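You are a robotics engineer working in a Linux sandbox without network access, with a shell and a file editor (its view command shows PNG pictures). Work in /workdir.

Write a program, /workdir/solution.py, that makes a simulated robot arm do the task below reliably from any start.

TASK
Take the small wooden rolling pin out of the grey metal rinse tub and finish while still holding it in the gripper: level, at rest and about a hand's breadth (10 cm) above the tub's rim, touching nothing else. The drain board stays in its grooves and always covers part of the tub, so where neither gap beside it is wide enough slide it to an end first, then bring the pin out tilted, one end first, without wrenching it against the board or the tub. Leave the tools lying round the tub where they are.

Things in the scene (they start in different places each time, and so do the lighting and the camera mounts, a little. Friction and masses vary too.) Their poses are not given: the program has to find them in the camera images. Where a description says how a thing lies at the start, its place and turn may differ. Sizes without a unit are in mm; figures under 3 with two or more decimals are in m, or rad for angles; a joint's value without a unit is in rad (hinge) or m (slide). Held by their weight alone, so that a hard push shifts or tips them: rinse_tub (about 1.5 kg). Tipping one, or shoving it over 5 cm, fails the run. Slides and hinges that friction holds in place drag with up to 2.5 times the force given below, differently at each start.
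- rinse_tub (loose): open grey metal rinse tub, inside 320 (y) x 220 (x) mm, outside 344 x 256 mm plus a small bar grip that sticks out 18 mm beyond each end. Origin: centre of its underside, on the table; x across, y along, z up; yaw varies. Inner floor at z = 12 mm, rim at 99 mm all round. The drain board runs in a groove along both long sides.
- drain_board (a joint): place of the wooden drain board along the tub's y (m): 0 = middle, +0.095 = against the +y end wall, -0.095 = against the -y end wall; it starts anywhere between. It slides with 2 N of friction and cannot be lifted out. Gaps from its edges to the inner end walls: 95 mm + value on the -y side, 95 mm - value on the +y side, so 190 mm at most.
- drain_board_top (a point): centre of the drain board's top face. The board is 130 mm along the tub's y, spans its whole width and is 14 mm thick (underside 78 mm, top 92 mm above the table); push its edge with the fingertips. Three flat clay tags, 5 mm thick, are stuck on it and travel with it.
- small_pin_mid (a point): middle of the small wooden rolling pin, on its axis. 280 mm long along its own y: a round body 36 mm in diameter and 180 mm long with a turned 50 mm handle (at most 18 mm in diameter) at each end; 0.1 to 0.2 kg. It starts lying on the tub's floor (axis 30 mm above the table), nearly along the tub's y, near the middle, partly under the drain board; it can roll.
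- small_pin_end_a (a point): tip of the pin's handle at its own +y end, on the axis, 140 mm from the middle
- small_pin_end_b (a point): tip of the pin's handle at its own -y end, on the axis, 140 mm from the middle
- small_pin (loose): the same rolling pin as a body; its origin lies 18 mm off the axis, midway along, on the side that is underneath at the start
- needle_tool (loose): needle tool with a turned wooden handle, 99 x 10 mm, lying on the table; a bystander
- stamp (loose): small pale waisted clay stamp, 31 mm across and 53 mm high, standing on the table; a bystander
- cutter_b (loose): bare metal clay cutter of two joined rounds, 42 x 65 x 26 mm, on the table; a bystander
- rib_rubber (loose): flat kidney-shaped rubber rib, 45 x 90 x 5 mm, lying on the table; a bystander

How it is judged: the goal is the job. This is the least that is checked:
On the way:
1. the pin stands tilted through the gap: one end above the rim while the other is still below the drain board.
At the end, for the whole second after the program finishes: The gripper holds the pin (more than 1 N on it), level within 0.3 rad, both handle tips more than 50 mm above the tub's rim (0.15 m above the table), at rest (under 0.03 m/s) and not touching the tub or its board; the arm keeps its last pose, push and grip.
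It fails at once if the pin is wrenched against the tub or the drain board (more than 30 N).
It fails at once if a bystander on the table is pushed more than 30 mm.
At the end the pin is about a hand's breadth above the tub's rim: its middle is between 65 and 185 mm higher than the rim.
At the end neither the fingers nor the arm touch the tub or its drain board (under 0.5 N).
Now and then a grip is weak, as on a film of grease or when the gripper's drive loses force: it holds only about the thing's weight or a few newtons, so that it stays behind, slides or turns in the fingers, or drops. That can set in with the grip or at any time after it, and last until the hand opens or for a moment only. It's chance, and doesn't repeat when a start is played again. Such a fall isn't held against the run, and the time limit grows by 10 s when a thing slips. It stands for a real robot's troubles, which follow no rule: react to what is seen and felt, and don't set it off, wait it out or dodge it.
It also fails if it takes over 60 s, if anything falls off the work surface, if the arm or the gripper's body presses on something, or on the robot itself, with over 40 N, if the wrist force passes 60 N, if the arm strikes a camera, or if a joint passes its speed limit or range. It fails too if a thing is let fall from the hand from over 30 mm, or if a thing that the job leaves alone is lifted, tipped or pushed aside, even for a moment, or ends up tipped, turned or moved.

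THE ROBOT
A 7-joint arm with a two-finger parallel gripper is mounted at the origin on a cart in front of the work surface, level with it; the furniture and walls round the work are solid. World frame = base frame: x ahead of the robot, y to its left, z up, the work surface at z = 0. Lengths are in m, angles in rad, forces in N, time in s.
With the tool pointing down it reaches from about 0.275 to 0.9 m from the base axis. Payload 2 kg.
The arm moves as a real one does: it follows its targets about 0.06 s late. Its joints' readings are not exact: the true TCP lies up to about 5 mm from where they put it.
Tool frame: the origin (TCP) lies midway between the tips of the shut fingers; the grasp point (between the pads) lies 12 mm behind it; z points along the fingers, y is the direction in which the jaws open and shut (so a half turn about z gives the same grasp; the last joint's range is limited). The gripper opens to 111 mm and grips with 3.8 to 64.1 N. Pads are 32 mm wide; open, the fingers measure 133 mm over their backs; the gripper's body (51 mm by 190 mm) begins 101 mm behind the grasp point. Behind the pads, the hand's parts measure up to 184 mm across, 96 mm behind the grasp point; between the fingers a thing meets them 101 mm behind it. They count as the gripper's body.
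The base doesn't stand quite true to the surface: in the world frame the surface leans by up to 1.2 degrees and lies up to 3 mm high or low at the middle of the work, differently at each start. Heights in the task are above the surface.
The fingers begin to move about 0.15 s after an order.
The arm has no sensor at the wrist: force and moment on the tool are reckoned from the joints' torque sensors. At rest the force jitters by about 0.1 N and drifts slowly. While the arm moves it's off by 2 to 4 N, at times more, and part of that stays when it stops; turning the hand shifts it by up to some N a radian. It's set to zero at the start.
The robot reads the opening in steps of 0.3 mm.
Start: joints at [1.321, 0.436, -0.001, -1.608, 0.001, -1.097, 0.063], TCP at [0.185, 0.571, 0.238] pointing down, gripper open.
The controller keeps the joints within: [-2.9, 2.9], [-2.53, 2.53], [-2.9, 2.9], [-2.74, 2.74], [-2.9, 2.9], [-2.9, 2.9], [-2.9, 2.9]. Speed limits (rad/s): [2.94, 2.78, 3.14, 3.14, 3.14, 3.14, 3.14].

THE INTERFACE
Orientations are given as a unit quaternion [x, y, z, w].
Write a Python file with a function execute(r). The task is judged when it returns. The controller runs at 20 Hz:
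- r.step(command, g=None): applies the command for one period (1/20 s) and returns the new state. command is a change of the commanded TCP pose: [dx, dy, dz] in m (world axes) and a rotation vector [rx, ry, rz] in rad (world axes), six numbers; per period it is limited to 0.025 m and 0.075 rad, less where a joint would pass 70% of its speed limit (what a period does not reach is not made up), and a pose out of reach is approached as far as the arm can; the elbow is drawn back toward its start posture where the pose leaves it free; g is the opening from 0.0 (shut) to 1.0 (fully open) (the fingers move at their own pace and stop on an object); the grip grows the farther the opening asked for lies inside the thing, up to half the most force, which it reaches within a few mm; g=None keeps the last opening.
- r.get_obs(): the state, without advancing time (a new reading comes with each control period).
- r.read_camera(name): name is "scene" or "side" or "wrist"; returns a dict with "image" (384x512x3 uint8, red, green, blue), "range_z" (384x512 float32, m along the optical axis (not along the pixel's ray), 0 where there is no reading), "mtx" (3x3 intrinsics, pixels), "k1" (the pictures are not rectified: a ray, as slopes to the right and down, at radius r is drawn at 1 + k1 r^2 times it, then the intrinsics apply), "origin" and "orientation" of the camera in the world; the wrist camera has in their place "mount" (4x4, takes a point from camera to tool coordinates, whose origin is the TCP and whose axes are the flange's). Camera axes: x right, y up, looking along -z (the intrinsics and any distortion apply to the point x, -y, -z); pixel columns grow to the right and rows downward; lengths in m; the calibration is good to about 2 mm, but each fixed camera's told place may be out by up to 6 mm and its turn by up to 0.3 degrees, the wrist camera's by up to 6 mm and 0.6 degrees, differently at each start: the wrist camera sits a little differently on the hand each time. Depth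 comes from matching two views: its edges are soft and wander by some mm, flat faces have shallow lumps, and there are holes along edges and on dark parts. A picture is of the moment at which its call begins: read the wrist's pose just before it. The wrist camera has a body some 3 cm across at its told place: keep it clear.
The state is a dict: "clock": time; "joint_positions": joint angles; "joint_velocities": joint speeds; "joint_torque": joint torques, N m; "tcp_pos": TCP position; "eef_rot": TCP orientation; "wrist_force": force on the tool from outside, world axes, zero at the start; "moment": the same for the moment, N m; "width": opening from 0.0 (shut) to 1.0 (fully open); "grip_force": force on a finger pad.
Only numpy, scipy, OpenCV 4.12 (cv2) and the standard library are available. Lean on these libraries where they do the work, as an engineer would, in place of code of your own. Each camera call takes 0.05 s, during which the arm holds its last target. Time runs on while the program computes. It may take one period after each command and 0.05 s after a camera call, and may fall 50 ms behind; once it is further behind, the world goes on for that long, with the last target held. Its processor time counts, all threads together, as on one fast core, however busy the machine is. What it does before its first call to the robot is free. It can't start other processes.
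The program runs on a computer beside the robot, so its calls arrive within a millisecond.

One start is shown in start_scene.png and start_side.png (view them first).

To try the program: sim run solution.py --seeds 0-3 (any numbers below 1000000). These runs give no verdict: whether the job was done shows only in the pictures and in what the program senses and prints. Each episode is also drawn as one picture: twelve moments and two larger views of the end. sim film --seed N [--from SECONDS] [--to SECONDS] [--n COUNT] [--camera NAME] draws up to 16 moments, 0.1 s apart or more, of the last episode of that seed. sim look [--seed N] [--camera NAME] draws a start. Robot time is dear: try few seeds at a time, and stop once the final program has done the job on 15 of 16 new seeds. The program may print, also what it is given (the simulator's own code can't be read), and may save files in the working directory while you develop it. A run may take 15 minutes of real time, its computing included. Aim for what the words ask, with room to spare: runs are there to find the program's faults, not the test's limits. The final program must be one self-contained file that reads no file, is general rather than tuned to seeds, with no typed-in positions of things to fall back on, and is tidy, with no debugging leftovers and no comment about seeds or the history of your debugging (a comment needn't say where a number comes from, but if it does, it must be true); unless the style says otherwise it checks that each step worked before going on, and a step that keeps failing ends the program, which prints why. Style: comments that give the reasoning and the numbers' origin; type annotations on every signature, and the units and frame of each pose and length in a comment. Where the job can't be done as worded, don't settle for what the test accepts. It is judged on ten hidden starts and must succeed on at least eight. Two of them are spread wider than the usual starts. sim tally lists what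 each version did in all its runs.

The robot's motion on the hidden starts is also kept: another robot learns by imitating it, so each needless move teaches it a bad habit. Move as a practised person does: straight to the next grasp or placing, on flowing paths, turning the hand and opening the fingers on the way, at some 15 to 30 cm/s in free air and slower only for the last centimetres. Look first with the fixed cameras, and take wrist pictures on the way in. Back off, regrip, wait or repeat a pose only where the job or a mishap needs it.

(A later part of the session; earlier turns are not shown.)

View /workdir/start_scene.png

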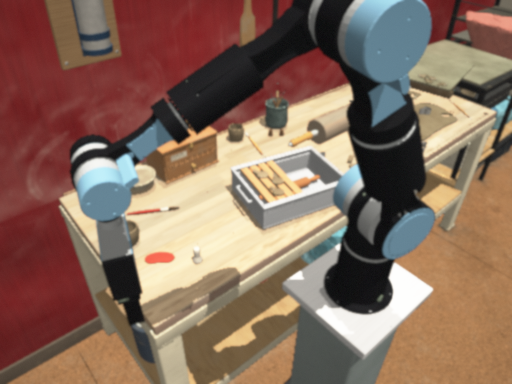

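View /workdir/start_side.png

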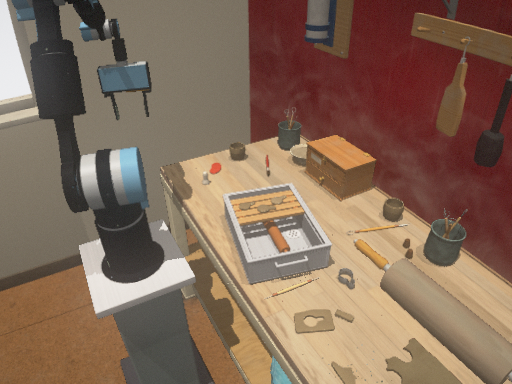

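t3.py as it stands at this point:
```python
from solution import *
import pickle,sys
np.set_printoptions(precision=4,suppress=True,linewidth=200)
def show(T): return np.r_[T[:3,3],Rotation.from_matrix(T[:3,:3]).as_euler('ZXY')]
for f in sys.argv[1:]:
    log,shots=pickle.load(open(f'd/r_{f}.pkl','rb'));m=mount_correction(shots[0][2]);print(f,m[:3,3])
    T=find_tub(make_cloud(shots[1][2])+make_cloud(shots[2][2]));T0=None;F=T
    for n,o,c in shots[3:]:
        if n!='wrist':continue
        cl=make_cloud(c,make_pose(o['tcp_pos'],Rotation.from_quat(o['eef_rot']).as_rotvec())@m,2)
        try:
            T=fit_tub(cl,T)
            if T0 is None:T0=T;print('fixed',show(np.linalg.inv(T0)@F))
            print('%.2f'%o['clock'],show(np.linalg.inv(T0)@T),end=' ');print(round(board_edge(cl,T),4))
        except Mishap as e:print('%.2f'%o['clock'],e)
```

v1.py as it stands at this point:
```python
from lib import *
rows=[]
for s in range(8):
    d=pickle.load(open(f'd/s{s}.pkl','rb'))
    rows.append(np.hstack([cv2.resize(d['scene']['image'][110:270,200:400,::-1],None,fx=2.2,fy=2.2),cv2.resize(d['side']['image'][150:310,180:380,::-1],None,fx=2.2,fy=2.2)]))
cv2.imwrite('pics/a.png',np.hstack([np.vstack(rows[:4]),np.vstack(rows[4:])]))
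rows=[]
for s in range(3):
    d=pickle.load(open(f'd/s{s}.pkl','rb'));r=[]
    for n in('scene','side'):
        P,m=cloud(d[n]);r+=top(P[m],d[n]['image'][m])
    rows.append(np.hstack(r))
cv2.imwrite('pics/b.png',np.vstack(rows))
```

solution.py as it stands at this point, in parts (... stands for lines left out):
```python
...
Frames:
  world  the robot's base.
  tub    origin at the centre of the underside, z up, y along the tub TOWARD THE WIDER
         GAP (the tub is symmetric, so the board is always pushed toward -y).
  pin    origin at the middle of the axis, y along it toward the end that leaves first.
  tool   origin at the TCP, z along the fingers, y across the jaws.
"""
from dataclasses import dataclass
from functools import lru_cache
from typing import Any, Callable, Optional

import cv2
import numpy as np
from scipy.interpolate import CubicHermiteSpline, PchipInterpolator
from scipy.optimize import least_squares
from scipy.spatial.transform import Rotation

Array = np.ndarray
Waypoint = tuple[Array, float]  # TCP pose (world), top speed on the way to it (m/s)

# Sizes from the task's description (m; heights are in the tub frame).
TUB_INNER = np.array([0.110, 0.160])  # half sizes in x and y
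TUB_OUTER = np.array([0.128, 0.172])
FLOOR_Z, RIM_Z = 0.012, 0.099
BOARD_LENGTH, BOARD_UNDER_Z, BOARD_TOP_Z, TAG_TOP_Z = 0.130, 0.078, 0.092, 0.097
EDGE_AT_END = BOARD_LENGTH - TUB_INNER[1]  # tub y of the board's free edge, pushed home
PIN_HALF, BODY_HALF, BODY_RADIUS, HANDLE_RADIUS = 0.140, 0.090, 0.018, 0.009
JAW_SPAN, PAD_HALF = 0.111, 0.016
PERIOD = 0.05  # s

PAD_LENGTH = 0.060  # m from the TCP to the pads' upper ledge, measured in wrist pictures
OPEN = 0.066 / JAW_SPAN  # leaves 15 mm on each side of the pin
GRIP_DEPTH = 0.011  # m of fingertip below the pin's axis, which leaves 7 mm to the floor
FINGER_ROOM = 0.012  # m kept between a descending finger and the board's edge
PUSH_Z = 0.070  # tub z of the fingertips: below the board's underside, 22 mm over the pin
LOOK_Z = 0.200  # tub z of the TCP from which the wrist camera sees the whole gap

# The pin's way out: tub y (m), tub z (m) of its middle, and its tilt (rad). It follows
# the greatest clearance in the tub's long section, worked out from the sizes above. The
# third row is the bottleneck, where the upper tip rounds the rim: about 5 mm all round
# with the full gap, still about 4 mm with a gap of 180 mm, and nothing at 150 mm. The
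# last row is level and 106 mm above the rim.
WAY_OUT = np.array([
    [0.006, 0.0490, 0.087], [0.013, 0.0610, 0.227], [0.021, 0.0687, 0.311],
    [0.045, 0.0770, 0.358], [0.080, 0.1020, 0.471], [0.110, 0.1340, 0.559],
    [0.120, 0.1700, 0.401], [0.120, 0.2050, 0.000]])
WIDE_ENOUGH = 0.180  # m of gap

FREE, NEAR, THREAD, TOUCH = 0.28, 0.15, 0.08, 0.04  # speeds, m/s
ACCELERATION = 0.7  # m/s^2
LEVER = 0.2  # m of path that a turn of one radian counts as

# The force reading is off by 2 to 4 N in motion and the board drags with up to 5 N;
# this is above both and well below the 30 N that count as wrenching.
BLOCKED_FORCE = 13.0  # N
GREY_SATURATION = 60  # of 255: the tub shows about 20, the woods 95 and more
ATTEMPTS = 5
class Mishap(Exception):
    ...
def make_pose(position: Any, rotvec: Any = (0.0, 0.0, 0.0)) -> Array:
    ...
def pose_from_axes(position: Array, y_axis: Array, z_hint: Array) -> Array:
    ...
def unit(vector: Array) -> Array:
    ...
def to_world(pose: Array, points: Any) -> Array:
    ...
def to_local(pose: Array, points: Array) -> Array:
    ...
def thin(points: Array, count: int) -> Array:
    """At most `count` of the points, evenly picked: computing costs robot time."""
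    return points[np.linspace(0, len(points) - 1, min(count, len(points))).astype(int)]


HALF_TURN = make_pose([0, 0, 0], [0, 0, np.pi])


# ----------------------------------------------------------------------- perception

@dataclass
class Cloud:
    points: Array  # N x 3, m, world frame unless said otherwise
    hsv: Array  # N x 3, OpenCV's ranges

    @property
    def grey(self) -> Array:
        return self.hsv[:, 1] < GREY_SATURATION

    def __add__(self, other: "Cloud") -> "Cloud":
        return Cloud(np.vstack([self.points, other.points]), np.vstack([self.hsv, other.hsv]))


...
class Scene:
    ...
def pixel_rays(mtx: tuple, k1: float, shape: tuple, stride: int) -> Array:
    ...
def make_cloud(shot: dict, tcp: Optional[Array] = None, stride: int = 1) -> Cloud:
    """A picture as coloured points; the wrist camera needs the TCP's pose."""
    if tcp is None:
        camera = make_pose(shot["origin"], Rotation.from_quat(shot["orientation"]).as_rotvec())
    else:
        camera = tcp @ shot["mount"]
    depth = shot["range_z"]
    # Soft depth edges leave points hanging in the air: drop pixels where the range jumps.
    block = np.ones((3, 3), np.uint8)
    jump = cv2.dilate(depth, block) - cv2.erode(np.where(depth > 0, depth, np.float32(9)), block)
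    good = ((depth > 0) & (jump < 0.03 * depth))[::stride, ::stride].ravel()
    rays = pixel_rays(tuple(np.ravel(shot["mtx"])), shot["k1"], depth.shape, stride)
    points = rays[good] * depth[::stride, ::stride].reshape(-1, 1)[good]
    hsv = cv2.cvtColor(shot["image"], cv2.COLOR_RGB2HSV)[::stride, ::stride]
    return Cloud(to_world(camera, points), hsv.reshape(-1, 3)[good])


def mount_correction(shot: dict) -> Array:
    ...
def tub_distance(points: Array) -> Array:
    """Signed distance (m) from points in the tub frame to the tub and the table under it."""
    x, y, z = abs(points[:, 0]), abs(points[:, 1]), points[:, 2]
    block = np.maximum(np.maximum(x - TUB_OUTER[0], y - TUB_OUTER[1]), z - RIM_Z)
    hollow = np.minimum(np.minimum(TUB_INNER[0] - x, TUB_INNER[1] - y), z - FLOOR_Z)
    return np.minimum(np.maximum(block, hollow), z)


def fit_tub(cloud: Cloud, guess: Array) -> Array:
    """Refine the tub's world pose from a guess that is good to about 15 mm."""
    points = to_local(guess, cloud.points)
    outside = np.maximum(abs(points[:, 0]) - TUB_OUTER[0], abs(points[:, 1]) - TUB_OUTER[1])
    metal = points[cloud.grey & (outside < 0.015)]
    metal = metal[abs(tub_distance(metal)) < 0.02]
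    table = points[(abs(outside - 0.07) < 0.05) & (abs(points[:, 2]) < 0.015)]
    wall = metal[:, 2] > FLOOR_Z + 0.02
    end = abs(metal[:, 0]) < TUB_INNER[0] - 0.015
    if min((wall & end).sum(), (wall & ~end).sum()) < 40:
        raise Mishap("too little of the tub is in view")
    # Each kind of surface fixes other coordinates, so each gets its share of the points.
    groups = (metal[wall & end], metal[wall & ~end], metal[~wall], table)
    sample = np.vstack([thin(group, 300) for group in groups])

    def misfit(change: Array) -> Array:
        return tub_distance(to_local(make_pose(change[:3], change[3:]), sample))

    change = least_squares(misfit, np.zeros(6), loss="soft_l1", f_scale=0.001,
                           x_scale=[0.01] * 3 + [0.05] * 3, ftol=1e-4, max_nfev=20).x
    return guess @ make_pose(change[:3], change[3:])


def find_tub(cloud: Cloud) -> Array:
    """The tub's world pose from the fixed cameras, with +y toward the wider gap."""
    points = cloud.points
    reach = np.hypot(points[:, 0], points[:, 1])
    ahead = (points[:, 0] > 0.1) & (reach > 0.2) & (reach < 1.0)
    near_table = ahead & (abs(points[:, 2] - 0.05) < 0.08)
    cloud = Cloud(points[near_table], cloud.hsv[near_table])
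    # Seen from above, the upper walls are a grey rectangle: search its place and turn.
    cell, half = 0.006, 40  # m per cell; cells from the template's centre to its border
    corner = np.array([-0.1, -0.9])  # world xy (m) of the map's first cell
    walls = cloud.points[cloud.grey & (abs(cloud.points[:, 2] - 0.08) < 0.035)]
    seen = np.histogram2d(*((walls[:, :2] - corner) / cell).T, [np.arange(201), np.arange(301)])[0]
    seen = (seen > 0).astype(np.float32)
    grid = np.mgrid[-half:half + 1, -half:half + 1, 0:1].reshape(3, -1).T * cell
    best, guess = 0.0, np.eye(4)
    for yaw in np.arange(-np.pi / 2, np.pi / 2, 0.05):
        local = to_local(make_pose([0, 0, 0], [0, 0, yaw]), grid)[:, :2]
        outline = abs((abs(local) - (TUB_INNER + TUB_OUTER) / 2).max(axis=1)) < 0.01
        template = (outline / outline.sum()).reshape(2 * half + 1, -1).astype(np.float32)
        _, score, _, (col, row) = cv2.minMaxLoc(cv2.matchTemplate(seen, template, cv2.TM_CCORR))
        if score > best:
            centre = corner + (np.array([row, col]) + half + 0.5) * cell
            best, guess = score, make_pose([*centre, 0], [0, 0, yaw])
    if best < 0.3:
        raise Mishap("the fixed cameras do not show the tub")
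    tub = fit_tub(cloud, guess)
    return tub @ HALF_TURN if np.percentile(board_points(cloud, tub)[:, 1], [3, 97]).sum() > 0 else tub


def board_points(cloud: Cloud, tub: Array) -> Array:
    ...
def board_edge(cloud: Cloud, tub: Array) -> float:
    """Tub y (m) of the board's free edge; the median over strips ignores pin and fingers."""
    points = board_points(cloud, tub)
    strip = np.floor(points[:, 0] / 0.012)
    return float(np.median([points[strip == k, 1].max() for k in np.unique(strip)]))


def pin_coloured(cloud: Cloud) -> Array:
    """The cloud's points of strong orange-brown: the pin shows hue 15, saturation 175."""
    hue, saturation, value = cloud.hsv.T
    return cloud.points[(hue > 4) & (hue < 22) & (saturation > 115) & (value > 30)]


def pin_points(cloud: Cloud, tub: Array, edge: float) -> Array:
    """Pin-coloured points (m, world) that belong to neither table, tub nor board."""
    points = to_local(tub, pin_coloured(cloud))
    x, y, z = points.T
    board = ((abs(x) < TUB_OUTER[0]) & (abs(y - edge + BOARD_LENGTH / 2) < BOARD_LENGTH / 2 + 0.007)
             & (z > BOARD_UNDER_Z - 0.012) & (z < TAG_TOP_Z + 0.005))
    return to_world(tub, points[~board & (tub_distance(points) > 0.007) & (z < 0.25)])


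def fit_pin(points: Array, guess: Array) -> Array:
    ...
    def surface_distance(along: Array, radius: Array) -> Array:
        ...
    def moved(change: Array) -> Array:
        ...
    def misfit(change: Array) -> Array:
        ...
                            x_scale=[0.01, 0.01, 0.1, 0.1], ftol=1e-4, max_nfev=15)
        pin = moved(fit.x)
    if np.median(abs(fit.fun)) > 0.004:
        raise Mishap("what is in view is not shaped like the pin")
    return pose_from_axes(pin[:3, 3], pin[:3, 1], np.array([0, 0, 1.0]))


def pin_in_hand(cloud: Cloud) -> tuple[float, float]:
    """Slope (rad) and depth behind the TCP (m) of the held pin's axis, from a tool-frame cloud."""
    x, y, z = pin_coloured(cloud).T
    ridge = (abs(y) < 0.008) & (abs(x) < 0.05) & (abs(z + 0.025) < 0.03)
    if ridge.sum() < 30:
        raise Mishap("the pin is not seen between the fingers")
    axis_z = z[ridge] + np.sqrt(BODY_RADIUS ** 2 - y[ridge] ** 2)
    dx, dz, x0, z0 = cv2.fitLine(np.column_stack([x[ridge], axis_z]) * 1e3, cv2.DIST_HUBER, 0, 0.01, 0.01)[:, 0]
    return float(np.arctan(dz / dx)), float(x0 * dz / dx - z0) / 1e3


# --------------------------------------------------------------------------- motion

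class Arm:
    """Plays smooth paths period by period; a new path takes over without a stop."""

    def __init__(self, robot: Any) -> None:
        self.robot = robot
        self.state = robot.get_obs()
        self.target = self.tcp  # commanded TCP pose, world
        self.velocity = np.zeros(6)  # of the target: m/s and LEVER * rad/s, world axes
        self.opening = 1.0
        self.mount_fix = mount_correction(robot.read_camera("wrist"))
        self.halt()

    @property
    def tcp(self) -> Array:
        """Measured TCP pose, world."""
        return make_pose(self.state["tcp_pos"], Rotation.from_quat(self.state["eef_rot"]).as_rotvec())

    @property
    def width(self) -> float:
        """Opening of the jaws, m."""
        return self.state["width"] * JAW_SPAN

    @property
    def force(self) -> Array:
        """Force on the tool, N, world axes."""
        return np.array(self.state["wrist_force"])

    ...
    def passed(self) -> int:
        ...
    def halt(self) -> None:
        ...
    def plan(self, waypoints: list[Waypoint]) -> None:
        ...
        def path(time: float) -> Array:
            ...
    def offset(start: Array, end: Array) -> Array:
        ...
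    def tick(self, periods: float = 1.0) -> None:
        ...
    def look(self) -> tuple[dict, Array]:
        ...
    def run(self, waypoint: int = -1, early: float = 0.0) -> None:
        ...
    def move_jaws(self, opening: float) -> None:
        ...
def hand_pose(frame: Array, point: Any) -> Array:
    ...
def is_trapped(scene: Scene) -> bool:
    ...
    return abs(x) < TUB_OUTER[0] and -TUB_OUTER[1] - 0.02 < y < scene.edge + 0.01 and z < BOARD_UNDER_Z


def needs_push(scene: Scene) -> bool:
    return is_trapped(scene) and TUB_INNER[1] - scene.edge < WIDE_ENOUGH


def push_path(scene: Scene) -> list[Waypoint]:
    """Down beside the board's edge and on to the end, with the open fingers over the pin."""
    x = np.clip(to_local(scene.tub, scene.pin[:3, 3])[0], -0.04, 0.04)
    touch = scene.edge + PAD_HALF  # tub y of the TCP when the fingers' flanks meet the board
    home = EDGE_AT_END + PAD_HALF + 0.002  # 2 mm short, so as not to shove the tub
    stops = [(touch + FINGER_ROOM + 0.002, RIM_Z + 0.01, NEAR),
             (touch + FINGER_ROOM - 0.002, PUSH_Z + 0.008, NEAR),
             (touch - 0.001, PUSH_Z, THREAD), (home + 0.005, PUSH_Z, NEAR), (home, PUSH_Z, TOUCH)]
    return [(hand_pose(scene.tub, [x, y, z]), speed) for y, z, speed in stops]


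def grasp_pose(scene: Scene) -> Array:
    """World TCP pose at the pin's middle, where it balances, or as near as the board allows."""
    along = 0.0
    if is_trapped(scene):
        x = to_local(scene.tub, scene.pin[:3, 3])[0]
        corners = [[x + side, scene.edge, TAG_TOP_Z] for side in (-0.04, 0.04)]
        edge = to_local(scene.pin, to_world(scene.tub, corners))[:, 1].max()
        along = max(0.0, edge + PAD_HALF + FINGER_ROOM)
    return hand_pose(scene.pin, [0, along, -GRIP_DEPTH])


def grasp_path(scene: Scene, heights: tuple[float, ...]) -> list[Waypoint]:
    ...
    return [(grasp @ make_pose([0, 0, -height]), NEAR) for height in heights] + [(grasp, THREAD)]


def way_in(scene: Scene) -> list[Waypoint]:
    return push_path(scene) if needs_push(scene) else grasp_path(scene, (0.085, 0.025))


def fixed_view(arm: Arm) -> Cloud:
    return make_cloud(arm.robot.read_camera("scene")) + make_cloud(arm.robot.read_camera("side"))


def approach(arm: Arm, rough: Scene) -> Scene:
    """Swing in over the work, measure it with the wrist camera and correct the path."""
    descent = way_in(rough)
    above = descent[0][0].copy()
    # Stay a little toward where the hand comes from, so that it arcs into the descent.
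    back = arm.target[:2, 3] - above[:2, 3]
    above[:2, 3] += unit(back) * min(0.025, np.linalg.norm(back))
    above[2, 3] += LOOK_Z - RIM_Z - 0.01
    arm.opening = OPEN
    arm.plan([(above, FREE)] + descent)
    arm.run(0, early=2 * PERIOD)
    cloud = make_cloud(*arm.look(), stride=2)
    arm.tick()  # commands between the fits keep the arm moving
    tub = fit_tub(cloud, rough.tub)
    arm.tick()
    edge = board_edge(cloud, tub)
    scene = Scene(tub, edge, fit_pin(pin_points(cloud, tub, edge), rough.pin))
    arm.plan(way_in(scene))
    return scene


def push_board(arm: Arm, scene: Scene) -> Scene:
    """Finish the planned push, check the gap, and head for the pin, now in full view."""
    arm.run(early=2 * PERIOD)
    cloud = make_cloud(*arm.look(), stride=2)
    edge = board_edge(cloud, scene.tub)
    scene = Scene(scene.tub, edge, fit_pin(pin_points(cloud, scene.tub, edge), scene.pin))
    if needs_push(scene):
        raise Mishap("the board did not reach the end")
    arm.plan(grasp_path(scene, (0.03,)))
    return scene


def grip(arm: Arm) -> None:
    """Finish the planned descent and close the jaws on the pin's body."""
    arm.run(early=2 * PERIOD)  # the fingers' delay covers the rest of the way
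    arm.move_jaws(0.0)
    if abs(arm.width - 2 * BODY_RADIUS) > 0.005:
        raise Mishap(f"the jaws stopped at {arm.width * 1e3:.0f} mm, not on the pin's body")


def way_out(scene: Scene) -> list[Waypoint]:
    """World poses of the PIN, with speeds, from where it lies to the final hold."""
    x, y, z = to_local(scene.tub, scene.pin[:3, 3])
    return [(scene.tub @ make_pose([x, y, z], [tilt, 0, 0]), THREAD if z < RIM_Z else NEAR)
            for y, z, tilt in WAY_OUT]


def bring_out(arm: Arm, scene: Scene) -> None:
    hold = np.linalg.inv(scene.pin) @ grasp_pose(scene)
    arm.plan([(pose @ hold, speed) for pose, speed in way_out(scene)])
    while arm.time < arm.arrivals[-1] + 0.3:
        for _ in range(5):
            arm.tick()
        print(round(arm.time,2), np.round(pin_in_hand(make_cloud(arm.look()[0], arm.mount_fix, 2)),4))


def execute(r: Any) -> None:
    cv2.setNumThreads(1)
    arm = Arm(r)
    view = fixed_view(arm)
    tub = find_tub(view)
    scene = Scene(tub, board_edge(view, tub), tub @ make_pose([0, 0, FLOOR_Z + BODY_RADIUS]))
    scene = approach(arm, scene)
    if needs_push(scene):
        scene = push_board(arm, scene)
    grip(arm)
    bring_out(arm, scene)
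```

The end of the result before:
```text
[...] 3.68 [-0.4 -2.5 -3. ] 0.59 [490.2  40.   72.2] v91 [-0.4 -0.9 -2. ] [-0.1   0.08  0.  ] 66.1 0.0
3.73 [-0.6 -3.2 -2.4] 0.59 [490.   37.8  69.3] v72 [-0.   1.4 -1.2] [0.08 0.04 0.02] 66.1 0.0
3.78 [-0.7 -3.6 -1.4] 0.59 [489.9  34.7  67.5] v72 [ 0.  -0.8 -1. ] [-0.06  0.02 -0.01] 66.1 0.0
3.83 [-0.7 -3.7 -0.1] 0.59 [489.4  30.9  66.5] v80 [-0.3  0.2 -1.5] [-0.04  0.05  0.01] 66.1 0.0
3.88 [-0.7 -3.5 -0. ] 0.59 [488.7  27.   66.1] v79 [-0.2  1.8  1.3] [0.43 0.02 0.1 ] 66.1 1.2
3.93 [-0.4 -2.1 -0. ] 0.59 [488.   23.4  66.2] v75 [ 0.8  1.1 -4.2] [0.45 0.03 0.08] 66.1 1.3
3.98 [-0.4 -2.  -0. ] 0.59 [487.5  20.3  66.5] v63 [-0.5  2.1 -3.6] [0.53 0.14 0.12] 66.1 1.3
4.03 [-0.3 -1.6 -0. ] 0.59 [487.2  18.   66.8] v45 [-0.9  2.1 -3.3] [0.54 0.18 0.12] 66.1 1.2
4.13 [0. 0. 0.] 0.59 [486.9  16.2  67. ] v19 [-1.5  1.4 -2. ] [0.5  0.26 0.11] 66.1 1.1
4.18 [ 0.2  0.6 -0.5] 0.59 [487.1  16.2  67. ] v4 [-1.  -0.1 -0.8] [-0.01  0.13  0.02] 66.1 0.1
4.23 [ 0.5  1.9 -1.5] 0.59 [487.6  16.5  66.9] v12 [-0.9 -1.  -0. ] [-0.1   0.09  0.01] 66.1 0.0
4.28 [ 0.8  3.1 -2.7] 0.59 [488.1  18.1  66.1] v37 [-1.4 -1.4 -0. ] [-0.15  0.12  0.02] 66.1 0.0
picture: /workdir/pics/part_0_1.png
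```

```bash
cd /workdir; cat > ed.py <<'E'
s=open('solution.py').read()
def rep(a,b):
    global s
    assert s.count(a)==1,a
    s=s.replace(a,b)
rep('''    points: Array  # N x 3, m, world frame unless said otherwise
    hsv: Array  # N x 3, OpenCV's ranges
''','''    points: Array  # N x 3, m, world
    hsv: Array  # N x 3, OpenCV's ranges
    eye: Array  # N x 3, m, world: where each point was seen from
''')
rep('''        return Cloud(np.vstack([self.points, other.points]), np.vstack([self.hsv, other.hsv]))
''','''        return Cloud(np.vstack([self.points, other.points]), np.vstack([self.hsv, other.hsv]),
                     np.vstack([self.eye, other.eye]))

    def __getitem__(self, keep: Array) -> "Cloud":
        return Cloud(self.points[keep], self.hsv[keep], self.eye[keep])
''')
rep('''    return Cloud(to_world(camera, points), hsv.reshape(-1, 3)[good])''','''    return Cloud(to_world(camera, points), hsv.reshape(-1, 3)[good],
                 np.broadcast_to(camera[:3, 3], points.shape))''')
a=s.index('def fit_tub');b=s.index('def find_tub')
s=s[:a]+'''def beyond_tub(points: Array) -> Array:
    """How far (m) points in the tub frame lie outside the tub's outline; negative inside."""
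    return np.maximum(abs(points[..., 0]) - TUB_OUTER[0], abs(points[..., 1]) - TUB_OUTER[1])


def fit_tub(cloud: Cloud, guess: Array) -> Array:
    """Refine the tub's world pose from a guess that is good to about 25 mm."""
    points = to_local(guess, cloud.points)
    outside = beyond_tub(points)
    metal = cloud.grey & (outside < 0.025) & (abs(tub_distance(points)) < 0.025)
    wall = metal & (points[:, 2] > FLOOR_Z + 0.02)
    end = wall & (abs(points[:, 0]) < TUB_INNER[0] - 0.025)
    table = (abs(outside - 0.07) < 0.04) & (abs(points[:, 2]) < 0.015)
    # Each kind of surface fixes other coordinates, so each gets its share of the points.
    groups = [thin(np.flatnonzero(kind), 300) for kind in (wall & ~end, end, metal & ~wall, table)]
    if min(len(groups[0]), len(groups[1])) < 40:
        raise Mishap("too little of the tub is in view")

    # A thin wall's two faces fit equally well. Search x and y for the place at which
    # the walls' points lie on a face and the 5 mm toward the camera are free air.
    shift = np.zeros(3)
    for axis in (0, 1):
        seen = points[groups[axis]]
        sight = to_local(guess, cloud.eye[groups[axis]]) - seen
        air = seen + 0.005 * sight / np.linalg.norm(sight, axis=1, keepdims=True)
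        trials = shift + np.outer(np.arange(-0.026, 0.027, 0.002), np.eye(3)[axis])
        costs = [np.mean(np.minimum(abs(tub_distance(seen - trial)), 0.01)
                         - np.minimum(tub_distance(air - trial), 0)) for trial in trials]
        shift = trials[np.argmin(costs)]
    sample = points[np.concatenate(groups)] - shift

    def misfit(change: Array) -> Array:
        return tub_distance(to_local(make_pose(change[:3], change[3:]), sample))

    change = least_squares(misfit, np.zeros(6), loss="soft_l1", f_scale=0.001,
                           x_scale=[0.001] * 3 + [0.007] * 3, ftol=1e-4, max_nfev=20).x
    return guess @ make_pose(shift + change[:3], change[3:])


'''+s[b:]
rep('''    cloud = Cloud(points[near_table], cloud.hsv[near_table])''','''    cloud = cloud[near_table]''')
rep('''    return tub @ HALF_TURN if np.percentile(board_points(cloud, tub)[:, 1], [3, 97]).sum() > 0 else tub''','''    board_middle = np.percentile(board_points(cloud, tub)[:, 1], [3, 97]).mean()
    return tub @ HALF_TURN if board_middle > 0 else tub''')
a=s.index('def pin_coloured');b=s.index('def pin_points');s=s[:a]+s[b:]
rep('''    points = to_local(tub, pin_coloured(cloud))
''','''    hue, saturation, value = cloud.hsv.T  # the pin shows about hue 15, saturation 175
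    points = to_local(tub, cloud.points[(hue > 4) & (hue < 24) & (saturation > 110) & (value > 30)])
''')
a=s.index('def pin_in_hand');b=s.index('# ---',a);s=s[:a]+s[b:]
rep("still about 4 mm with","still 3 mm with")
rep('''PUSH_Z = 0.070  # tub z of the fingertips: below the board's underside, 22 mm over the pin
''','''PUSH_Z = 0.079  # tub z of the fingertips as they meet the board: over its whole edge
''')
rep("from scipy.spatial.transform","from scipy.spatial import KDTree\nfrom scipy.spatial.transform")
a=s.index('def push_path');b=s.index('def grasp_pose')
s=s[:a]+'''def push_path(scene: Scene) -> list[Waypoint]:
    """Down beside the board's edge and on to the end, the open fingers astride the pin.

    A stiff board drags about as hard as the table holds the tub. So the fingers sink as
    they push: their friction on the edge then presses the tub down and it stays put.
    """
    x = np.clip(to_local(scene.tub, scene.pin[:3, 3])[0], -0.04, 0.04)
    touch = scene.edge + PAD_HALF  # tub y of the TCP when the fingers' flanks meet the board
    home = EDGE_AT_END + PAD_HALF + 0.001  # 1 mm short, so as not to shove the tub
    stops = [(touch + FINGER_ROOM + 0.002, RIM_Z + 0.015, NEAR),
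             (touch + FINGER_ROOM - 0.003, PUSH_Z + 0.008, NEAR)]
    # A slope of 1 in 5 ends the longest push (95 mm) 12 mm above the pin.
    stops += [(y, PUSH_Z - (touch - y) / 5, speed)
              for y, speed in ((touch, THREAD), (home + 0.005, PUSH), (home, TOUCH))]
    return [(hand_pose(scene.tub, [x, y, z]), speed) for y, z, speed in stops]


'''+s[b:]
rep("FREE, NEAR, THREAD, TOUCH = 0.28, 0.15, 0.08, 0.04","FREE, NEAR, PUSH, THREAD, TOUCH = 0.28, 0.18, 0.12, 0.09, 0.04")
a=s.index('def fixed_view')
s=s[:a]+'''def fixed_view(arm: Arm) -> Cloud:
    return make_cloud(arm.robot.read_camera("scene")) + make_cloud(arm.robot.read_camera("side"))


def approach(arm: Arm, rough: Scene) -> Scene:
    """Swing in over the gap, measure it with the wrist camera and correct the path."""
    descent = way_in(rough)
    above = descent[0][0].copy()
    # Stay a little toward where the hand comes from, so that it arcs into the descent.
    above[:2, 3] += 0.025 * unit(arm.target[:2, 3] - above[:2, 3])
    above[2, 3] = rough.tub[2, 3] + LOOK_Z
    arm.opening = OPEN
    arm.plan([(above, FREE)] + descent)
    arm.run(0, early=2 * PERIOD)
    cloud = arm.look()
    arm.tick()  # commands between the fits keep the arm moving
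    tub = fit_tub(cloud, rough.tub)
    arm.tick()
    edge = board_edge(cloud, tub)
    scene = Scene(tub, edge, fit_pin(pin_points(cloud, tub, edge), rough.pin))
    arm.plan(way_in(scene))
    return scene


def push_board(arm: Arm, scene: Scene, tub_from_side: Array) -> Scene:
    """Finish the planned push, check it, and head for the pin, now in full view.

    From down here the wrist camera sees no end wall, so the side camera tells whether
    the tub came along; tub_from_side is the world pose at which it saw the tub before.
    """
    arm.run(early=2 * PERIOD)
    cloud = arm.look()
    tub_now = fit_tub(make_cloud(arm.robot.read_camera("side")), tub_from_side)
    moved = np.linalg.norm(tub_now[:2, 3] - tub_from_side[:2, 3])
    if moved > 0.004:  # most of the pin's clearance
        raise Mishap(f"the tub slid {moved * 1e3:.0f} mm with the board")
    edge = board_edge(cloud, scene.tub)
    scene = Scene(scene.tub, edge, fit_pin(pin_points(cloud, scene.tub, edge), scene.pin))
    if needs_push(scene):
        raise Mishap("the board did not reach the end")
    arm.plan(grasp_path(scene, (0.025,)))
    return scene


def grip(arm: Arm) -> None:
    """Finish the planned descent and close the jaws firmly on the pin's body."""
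    arm.run(early=2 * PERIOD)  # the fingers' delay covers the rest of the way
    opening = arm.opening
    arm.move_jaws(0.0)
    if arm.holds_pin and not arm.grips_firmly:
        print("The grip is weak: gripping again.")
        arm.move_jaws(opening)
        arm.move_jaws(0.0)
    if not (arm.holds_pin and arm.grips_firmly):
        raise Mishap(f"no firm grip on the pin's body (jaws at {arm.width * 1e3:.0f} mm)")


def way_out(scene: Scene) -> list[Waypoint]:
    """World poses of the PIN, with speeds, from where it lies to the final hold."""
    x, y, z = to_local(scene.tub, scene.pin[:3, 3])
    if is_trapped(scene):
        # A pin that fell back and leans on the rim is past the bottleneck already.
        leans = to_local(scene.tub, to_world(scene.pin, [0, PIN_HALF, 0]))[2] > RIM_Z
        rows = WAY_OUT[WAY_OUT[:, 1] > z + 0.012] if leans else WAY_OUT
        x = np.clip(x, -0.06, 0.06)  # keeps the fingers 20 mm from the side walls
        return [(scene.tub @ make_pose([x, y, z], [tilt, 0, 0]), THREAD if z < RIM_Z else NEAR)
                for y, z, tilt in rows]
    up = scene.tub[:3, 2]
    final_z = WAY_OUT[-1, 1]
    level = pose_from_axes(to_world(scene.tub, [x, y, final_z]), np.cross(up, scene.pin[:3, 0]), up)
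    return [(make_pose(0.6 * (final_z - z) * up) @ scene.pin, NEAR), (level, NEAR)]


def carry(arm: Arm, route: list[Waypoint], held: Array) -> None:
    """Plan the hand's path that takes the pin, at pose `held` in the tool frame, along a route."""
    arm.plan([(pose @ np.linalg.inv(held), speed) for pose, speed in route])


def see_held_pin(arm: Arm, scene: Scene, held: Array) -> tuple[Array, bool]:
    """The pin's pose in the tool frame, and whether it has moved from `held`."""
    cloud = arm.look()
    tcp = arm.tcp_at_look
    seen = np.linalg.inv(tcp) @ fit_pin(pin_points(cloud, scene.tub, scene.edge), tcp @ held)
    # The pads keep the axis in the tool's xz plane.
    seen = pose_from_axes(seen[:3, 3] * [1, 0, 1], seen[:3, 1] * [1, 0, 1], held[:3, 2])
    change = np.linalg.inv(held) @ seen
    # Less than this (m along, m across, rad) fits within the clearance and may be noise.
    return seen, abs(change[1, 3]) > 0.005 or abs(change[2, 3]) > 0.0025 or abs(change[2, 1]) > 0.025


def put_down(arm: Arm, scene: Scene, way_back: list[Waypoint], held: Array) -> None:
    """Give a badly held pin a support, so that the hand can open without dropping it."""
    pin = arm.tcp @ held
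    x, y, z = to_local(scene.tub, pin[:3, 3])
    lowest_tip = z - PIN_HALF * abs(pin[:3, 1] @ scene.tub[:3, 2])
    if is_trapped(scene) and lowest_tip > RIM_Z:
        # It is out already: lay it over the gap, body on the board and a handle on the rim.
        rest = scene.tub @ make_pose([x, scene.edge + BODY_HALF - 0.015, BOARD_TOP_Z + BODY_RADIUS + 0.003])
        way_back = [(rest @ make_pose([0, 0, 0.02]), NEAR), (rest, THREAD)]
    carry(arm, way_back, held)
    with suppress(Mishap):  # being blocked early means that it has found a support
        arm.run()


def bring_out(arm: Arm, scene: Scene) -> None:
    """Thread the pin out and level it, watching by touch and, twice a second, by eye."""
    route = way_out(scene)
    held = np.linalg.inv(arm.target) @ scene.pin  # pose of the pin in the tool frame
    carry(arm, route, held)
    unloaded = arm.force
    done = ticks = weak_ticks = 0  # `done` counts waypoints passed on earlier plans
    moved = False
    try:
        while True:
            arm.tick()
            ticks += 1
            weak_ticks = 0 if arm.grips_firmly else weak_ticks + 1
            if not arm.holds_pin:
                raise Mishap("the pin slipped out of the fingers")
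            if weak_ticks > 3:
                raise Mishap("the grip lost its force")
            if np.linalg.norm(arm.force - unloaded) > BLOCKED_FORCE:
                raise Mishap("the pin caught on something")
            settled = arm.time > arm.arrivals[-1] + PERIOD
            if ticks % 7 and not settled:
                continue
            moved_before = moved
            held, moved = see_held_pin(arm, scene, held)
            if moved:
                # One small shift is made up for by the hand; more calls for a new grip.
                depth = -to_local(held, np.zeros(3))[2]  # m of fingertip past the axis
                if moved_before or depth < 0.004 or abs(held[2, 1]) > 0.15:
                    raise Mishap("the pin is sliding in the fingers")
                done = min(done + arm.passed, len(route) - 1)
                carry(arm, route[done:], held)
            elif settled and arm.holds_pin and arm.grips_firmly:
                return
    except Mishap:
        if arm.holds_pin:
            way_back = route[:done + arm.passed][::-1] + [(make_pose([0, 0, 0.002]) @ scene.pin, THREAD)]
            put_down(arm, scene, way_back, held)
        raise


def let_go(arm: Arm, tub: Array) -> None:
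    """Open the hand, rise clear and stop where the wrist camera overlooks the gap."""
    arm.halt()
    if arm.opening == 0:
        arm.move_jaws(AJAR)
    x, y, z = to_local(tub, arm.target[:3, 3])
    height = LOOK_Z + 0.04  # a fallen pin may lie on top of the tub
    clear = make_pose(max(0.0, height - 0.08 - z) * tub[:3, 2]) @ arm.target
    arm.plan([(clear, NEAR), (hand_pose(tub, [0, 0.05, height]), FREE)])
    arm.run()


def resting_pin(arm: Arm, scene: Scene, clutter: KDTree) -> Array:
    """World pose of the pin near scene.pin, once two wrist pictures agree that it lies still."""
    pin = scene.pin
    for _ in range(20):
        points = pin_points(arm.look(), scene.tub, scene.edge)
        before, pin = pin, fit_pin(unfamiliar(points, clutter), pin)
        if abs(to_local(before, pin[:3, 3])[[0, 2]]).max() < 0.0007:
            return pin
    raise Mishap("the pin keeps rolling")


def unfamiliar(points: Array, clutter: KDTree) -> Array:
    """The points (m, world) that are not on the clutter, allowing for the cameras' errors."""
    return points[np.isinf(clutter.query(points, distance_upper_bound=0.015)[0])]


def around_tub(view: Cloud, scene: Scene) -> Array:
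    """Pin-coloured points (m, world) on the table round the tub."""
    points = pin_points(view, scene.tub, scene.edge)
    outside = beyond_tub(to_local(scene.tub, points))
    return points[(outside > 0.01) & (outside < 0.4)]


def find_again(arm: Arm, scene: Scene, clutter: KDTree) -> Scene:
    """After a mishap, measure everything afresh and plan the way back in."""
    let_go(arm, scene.tub)
    cloud, view = arm.look(), fixed_view(arm)
    rough = find_tub(view)
    tub = fit_tub(cloud, rough if rough[:3, 1] @ scene.tub[:3, 1] > 0 else rough @ HALF_TURN)
    scene = Scene(tub, board_edge(cloud, tub), tub @ make_pose([0, 0.05, 0.07]))
    try:
        scene.pin = resting_pin(arm, scene, clutter)
    except Mishap:
        # Not in or on the tub: look at whatever has newly appeared on the table.
        stray = unfamiliar(around_tub(view, scene), clutter)
        if len(stray) < 40:
            raise
        scene.pin[:3, 3] = np.median(stray, axis=0)
        arm.plan([(hand_pose(scene.pin, [0, 0, LOOK_Z]), FREE)])
        arm.run()
        scene.pin = resting_pin(arm, scene, clutter)
    arm.opening = OPEN
    arm.plan(way_in(scene))
    return scene


def execute(r: Any) -> None:
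    cv2.setNumThreads(1)  # all threads' time counts, so more threads gain nothing
    arm = Arm(r)
    side = make_cloud(r.read_camera("side"))
    view = side + make_cloud(r.read_camera("scene"))
    try:
        tub = find_tub(view)
        tub_from_side = fit_tub(side, tub)
        # The board hides much of the pin: aim at the tub's middle until the wrist sees it.
        scene = Scene(tub, board_edge(view, tub), tub @ make_pose([0, 0, FLOOR_Z + BODY_RADIUS]))
    except Mishap as mishap:
        print(f"Giving up: {mishap}.")
        return
    clutter = KDTree(around_tub(view, scene))

    for attempt in range(ATTEMPTS):
        try:
            if attempt == 0:
                scene = approach(arm, scene)
            else:
                scene = find_again(arm, scene, clutter)
                if needs_push(scene):
                    tub_from_side = fit_tub(make_cloud(r.read_camera("side")), scene.tub)
            if needs_push(scene):
                scene = push_board(arm, scene, tub_from_side)
            grip(arm)
            bring_out(arm, scene)
            print("Done: the pin is held level above the tub.")
            return
        except Mishap as mishap:
            print(f"Attempt {attempt + 1}: {mishap}.")
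    print(f"Giving up after {ATTEMPTS} attempts.")
'''
rep("from dataclasses","from contextlib import suppress\nfrom dataclasses")
rep('''GRIP_DEPTH =''','''AJAR = 0.048 / JAW_SPAN  # frees the pin without reaching a wall nearby
GRIP_DEPTH =''')
a=s.index('    def look(');b=s.index('    def run(')
s=s[:a]+'''    def look(self) -> Cloud:
        """Take a wrist picture on the move.

        The target stands still during the call, so the commands before and after it
        each make up half of that period and the arm keeps its pace.
        """
        self.tick(1.5)
        self.tcp_at_look = self.tcp
        cloud = make_cloud(self.robot.read_camera("wrist"), self.tcp_at_look @ self.mount_fix, 2)
        self.tick(1.5)
        return cloud

'''+s[b:]
rep('''        self.velocity = np.zeros(6)  # of''','''        self.tcp_at_look = self.tcp  # measured TCP pose, world, of the last wrist picture
        self.velocity = np.zeros(6)  # of''')
rep('''    @property
    def force(''','''    @property
    def holds_pin(self) -> bool:
        return abs(self.width - 2 * BODY_RADIUS) < 0.005

    @property
    def grips_firmly(self) -> bool:
        return self.state["grip_force"] > 16.0  # N: half of a sound grip's 32 N

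    @property
    def force(''')
open('solution.py','w').write(s)
E
python3 ed.py; python3 t3.py 363055 402871
cat > t4.py <<'E'
from solution import *
import pickle,sys,time
np.set_printoptions(precision=4,suppress=True,linewidth=200)
for f in sys.argv[1:]:
    log,shots=pickle.load(open(f'd/r_{f}.pkl','rb'));m=mount_correction(shots[0][2]);print(f)
    T=find_tub(make_cloud(shots[1][2])+make_cloud(shots[2][2]));first=True;held=None
    for n,o,c in shots[3:]:
        if n!='wrist':continue
        H=make_pose(o['tcp_pos'],Rotation.from_quat(o['eef_rot']).as_rotvec());cl=make_cloud(c,H@m,2)
        if first:T=fit_tub(cl,T);first=False
        if o['grip_force']<10:continue
        if held is None: held=np.linalg.inv(H)@pose_from_axes(to_world(H,[0,0,-.011]),T[:3,1],T[:3,2])
        t=time.process_time()
        try:p=np.linalg.inv(H)@fit_pin(pin_points(cl,T,-.028),H@held);print('%.2f'%o['clock'],p[:3,3],p[:3,1],round(time.process_time()-t,3))
        except Mishap as e:print(e)
E
OMP_NUM_THREADS=1 python3 t4.py 394543 363055 402871 408655
```

```text
363055 [0.0023 0.0029 0.0019]
fixed [ 0.0097 -0.0077 -0.002  -0.0141  0.005  -0.0092]
2.63 [0. 0. 0. 0. 0. 0.] 0.0252
4.28 too little of the tub is in view
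5.73 too little of the tub is in view
6.13 [ 0.0007 -0.0179 -0.0002 -0.0041 -0.0009 -0.0052] 0.1479
6.53 [ 0.0007 -0.0165 -0.0002 -0.0029 -0.     -0.0017] 0.09
6.93 [ 0.0011 -0.0162 -0.0001 -0.004   0.0017 -0.0038] 0.0864
7.33 [ 0.0019 -0.0163 -0.0002 -0.0026  0.0033 -0.0044] 7.33 the drain board is not in view
7.73 [ 0.0021 -0.0154  0.0001 -0.0054  0.0027 -0.005 ] 7.73 the drain board is not in view
8.13 [ 0.0024 -0.0128 -0.     -0.0053  0.0024 -0.0026] 8.13 the drain board is not in view
8.53 [ 0.0024 -0.0139  0.0003 -0.0038  0.0006 -0.0004] 8.53 the drain board is not in view
8.93 [ 0.0022 -0.0145  0.0003 -0.003   0.0001  0.    ] 8.93 the drain board is not in view
402871 [ 0.0045 -0.0021  0.    ]
fixed [-0.004  -0.0056  0.002  -0.008   0.0038  0.0107]
2.88 [ 0.  0. -0. -0.  0. -0.] 0.0437
4.67 too little of the tub is in view
6.17 too little of the tub is in view
6.58 too little of the tub is in view
6.97 too little of the tub is in view
7.38 [ 0.0007 -0.0003  0.0002  0.0002 -0.0001 -0.0003] -0.0285
7.78 [ 0.0008 -0.0001  0.0003  0.002  -0.0022  0.    ] -0.0294
8.18 [ 0.001   0.0005 -0.0001  0.002   0.0009 -0.0016] 8.18 the drain board is not in view
8.57 [ 0.0008  0.0003 -0.0001  0.0028 -0.0003 -0.0007] 8.57 the drain board is not in view
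8.97 [ 0.0006  0.     -0.0002 -0.     -0.0003  0.0002] 8.97 the drain board is not in view
9.38 [ 0.0005 -0.0003 -0.0001 -0.0003 -0.0014  0.0002] -0.0287
394543
4.52 [-0.0001 -0.0003 -0.011 ] [-1.      0.0041 -0.0046] 0.012
4.92 [ 0.0004 -0.0004 -0.0109] [-1.      0.0006 -0.0078] 0.012
5.32 [-0.0003 -0.0003 -0.011 ] [-1.      0.0017 -0.0039] 0.012
5.72 [-0.     -0.0004 -0.011 ] [-1.      0.003  -0.0026] 0.012
6.12 [ 0.0018 -0.0004 -0.011 ] [-1.      0.0038 -0.0024] 0.012
6.52 [ 0.0022 -0.0004 -0.011 ] [-1.      0.0018 -0.0033] 0.012
6.92 [ 0.0024 -0.0004 -0.0111] [-1.      0.0036 -0.0026] 0.012
7.32 [ 0.0026 -0.0003 -0.011 ] [-1.      0.0017 -0.002 ] 0.012
7.72 [ 0.0024 -0.0004 -0.011 ] [-1.      0.0023 -0.0019] 0.013
363055
5.73 [-0.0148 -0.0004 -0.0097] [ 0.9992 -0.0027 -0.0398] 0.013
6.13 [-0.0157 -0.0004 -0.0094] [ 0.9989 -0.0031 -0.0468] 0.012
6.53 [-0.0155 -0.0004 -0.0094] [ 0.9988 -0.0054 -0.0477] 0.012
6.93 [-0.0154 -0.0005 -0.0092] [ 0.9988 -0.0014 -0.0497] 0.012
7.33 [-0.015  -0.0005 -0.0093] [ 0.9988 -0.002  -0.0484] 0.014
7.73 [-0.015  -0.0004 -0.0094] [ 0.9988 -0.0016 -0.0482] 0.013
8.13 [-0.0148 -0.0004 -0.0093] [ 0.9988 -0.0028 -0.0483] 0.013
8.53 [-0.0149 -0.0003 -0.0094] [ 0.9988 -0.0043 -0.0479] 0.013
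8.93 [-0.0148 -0.0004 -0.0094] [ 0.9989 -0.0036 -0.0474] 0.013
402871
6.17 [ 0.0003 -0.0003 -0.0115] [-1.     -0.0034 -0.0001] 0.014
6.58 [ 0.0001 -0.0002 -0.0114] [-1.     -0.003  -0.0058] 0.013
6.97 [-0.0003 -0.0003 -0.0115] [-1.      0.0008  0.0018] 0.013
7.38 [ 0.0003 -0.0003 -0.0115] [-1.      0.      0.0009] 0.014
7.78 [ 0.0002 -0.0002 -0.0115] [-1.      0.0004  0.001 ] 0.013
8.18 [-0.0004 -0.0003 -0.0115] [-1.      0.0002  0.    ] 0.013
8.57 [-0.0003 -0.0003 -0.0115] [-1.      0.0006  0.0003] 0.013
8.97 [-0.0006 -0.0004 -0.0115] [-1.     -0.001   0.0006] 0.013
9.38 [-0.0005 -0.0003 -0.0114] [-1.     -0.0011  0.002 ] 0.013
408655
5.53 [-0.007  -0.0003 -0.0109] [ 1.     -0.0007  0.0009] 0.013
5.93 [-0.008  -0.0003 -0.0109] [ 1.     -0.0008  0.0013] 0.013
6.33 [-0.007  -0.0004 -0.0109] [ 1.     -0.0007 -0.0002] 0.014
6.73 [-0.0078 -0.0003 -0.0109] [ 1.     -0.0006  0.0004] 0.014
7.13 [-0.0033 -0.0006 -0.0109] [1.     0.0021 0.0016] 0.015
7.53 [-0.0072 -0.0004 -0.0108] [ 1.      0.0009 -0.0005] 0.014
7.93 [-0.0074 -0.0004 -0.0109] [1.     0.0012 0.    ] 0.014
8.33 [-0.0072 -0.0003 -0.0109] [ 1.     -0.0008  0.0014] 0.014
8.73 [-0.0071 -0.0003 -0.0108] [ 1.     -0.0003 -0.0004] 0.013
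```

```bash
cd /workdir; cat > ed.py <<'E'
s=open('solution.py').read()
def rep(a,b):
    global s
    assert s.count(a)==1,a
    s=s.replace(a,b)
rep('''    sample = points[np.concatenate(groups)] - shift
''','''    sample = points[np.concatenate(groups)] - shift
    sample = sample[abs(tub_distance(sample)) < 0.01]  # leaves out the bar grips
''')
rep('''np.zeros(6), loss="soft_l1", f_scale=0.001,''','''np.zeros(6), loss="cauchy", f_scale=0.002,''')
rep("FINGER_ROOM = 0.012","FINGER_ROOM = 0.009")
rep("(touch + FINGER_ROOM + 0.002, RIM_Z","(touch + FINGER_ROOM + 0.005, RIM_Z")
rep("(touch + FINGER_ROOM - 0.003, PUSH_Z","(touch + FINGER_ROOM, PUSH_Z")
open('solution.py','w').write(s)
E
python3 ed.py; python3 t3.py 363055 402871 | grep -v little
cat > t5.py <<'E'
from solution import *
import pickle
np.set_printoptions(precision=4,suppress=True,linewidth=200)
def show(T): return np.r_[T[:3,3],Rotation.from_matrix(T[:3,:3]).as_euler('ZXY')]
rng=np.random.default_rng(0)
for s in range(8):
    d=pickle.load(open(f'd/s{s}.pkl','rb'));a,b=make_cloud(d['scene']),make_cloud(d['side']);T=find_tub(a+b);I=np.linalg.inv(T)
    S=fit_tub(b,T)
    print(s,show(I@fit_tub(a,T)),show(I@S),np.ptp([fit_tub(b,S@make_pose([0,y,0]))[:2,3] for y in np.linspace(-.02,.02,9)]+[S[:2,3]],axis=0))
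    if s==0:
        for o,c in pickle.load(open('d/w0.pkl','rb')):print('   ',show(np.linalg.inv(S)@fit_tub(make_cloud(c['side']),S)))
E
python3 t5.py
```

```text
363055 [0.0023 0.0029 0.0019]
fixed [ 0.0097 -0.0065 -0.0019 -0.0144  0.0065 -0.0098]
2.63 [ 0.  0.  0. -0.  0.  0.] 0.0262
6.13 [ 0.0008 -0.0168 -0.0002 -0.0049  0.0009 -0.0055] 0.1479
6.53 [ 0.0008 -0.0154 -0.0002 -0.0045  0.0006 -0.0022] 0.09
6.93 [ 0.0011 -0.0152 -0.0001 -0.0056  0.0027 -0.0041] 0.0864
7.33 [ 0.0018 -0.0154 -0.0002 -0.0042  0.0044 -0.0048] 7.33 the drain board is not in view
7.73 [ 0.0021 -0.0146 -0.0001 -0.0057  0.0046 -0.0053] 7.73 the drain board is not in view
8.13 [ 0.0024 -0.0124 -0.0001 -0.006   0.0037 -0.0031] 8.13 the drain board is not in view
8.53 [ 0.0023 -0.0133  0.0002 -0.0053  0.0016 -0.0009] 8.53 the drain board is not in view
8.93 [ 0.0022 -0.0141  0.0002 -0.0034  0.0011 -0.0003] 8.93 the drain board is not in view
402871 [ 0.0045 -0.0021  0.    ]
fixed [-0.0039 -0.0055  0.0021 -0.0072  0.0094  0.0078]
2.88 [ 0.  0. -0. -0.  0. -0.] 0.0437
7.38 [ 0.0005 -0.0003  0.0003 -0.0002 -0.001  -0.0003] -0.0287
7.78 [ 0.0006 -0.0001  0.0003  0.0019 -0.0022  0.0001] -0.0294
8.18 [ 0.0008  0.0005 -0.      0.0021  0.001  -0.0016] 8.18 the drain board is not in view
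8.57 [ 0.0007  0.0003 -0.      0.0031 -0.0004 -0.0006] 8.57 the drain board is not in view
8.97 [ 0.0005  0.     -0.0002 -0.     -0.      0.0001] 8.97 the drain board is not in view
9.38 [ 0.0005 -0.0002 -0.0001 -0.0001 -0.0011  0.0002] -0.0287
0 [ 0.0017 -0.0002  0.0022 -0.0074  0.0066  0.0065] [-0.0022 -0.0107 -0.0014  0.0038  0.0021  0.0008] [0.0004 0.0004]
    [ 0.0003 -0.0002 -0.0004  0.0027  0.0011 -0.0023]
    [ 0.0002  0.0001  0.0002  0.0039 -0.001   0.0031]
    [ 0.0008 -0.0002 -0.     -0.0002  0.0006  0.0013]
    [-0.0001  0.0001  0.     -0.0025  0.0001  0.004 ]
1 [ 0.0005  0.0006 -0.0011  0.0006  0.0052  0.0003] [-0.0022 -0.0002  0.0003 -0.0102  0.0004  0.0006] [0.0004 0.0003]
2 [ 0.      0.0026 -0.0053  0.0004 -0.016  -0.0009] [ 0.0004 -0.001   0.0028  0.0005 -0.0132 -0.0039] [0.0021 0.0011]
3 [ 0.0009 -0.0019  0.0027  0.0024 -0.0103 -0.0063] [-0.0003  0.0001 -0.0051 -0.0076 -0.0126 -0.0044] [0.0004 0.0003]
4 [-0.0016 -0.0021  0.0013  0.007   0.0026  0.0017] [ 0.002   0.0017 -0.001  -0.0002  0.006  -0.0006] [0.0002 0.0005]
5 [ 0.0019 -0.0021  0.0003  0.0036 -0.001   0.0025] [-0.0074  0.0028  0.0006 -0.0025  0.0069  0.0005] [0.0006 0.0004]
6 [-0.0011  0.0033  0.0034  0.0041  0.0079 -0.0021] [ 0.0015 -0.0016 -0.0015  0.009   0.0065 -0.0039] [0.0002 0.0003]
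7 [ 0.0001 -0.0033 -0.0018  0.0009  0.006   0.0053] [-0.0055  0.0009  0.0012  0.0081  0.0037  0.001 ] [0.0008 0.0003]
```

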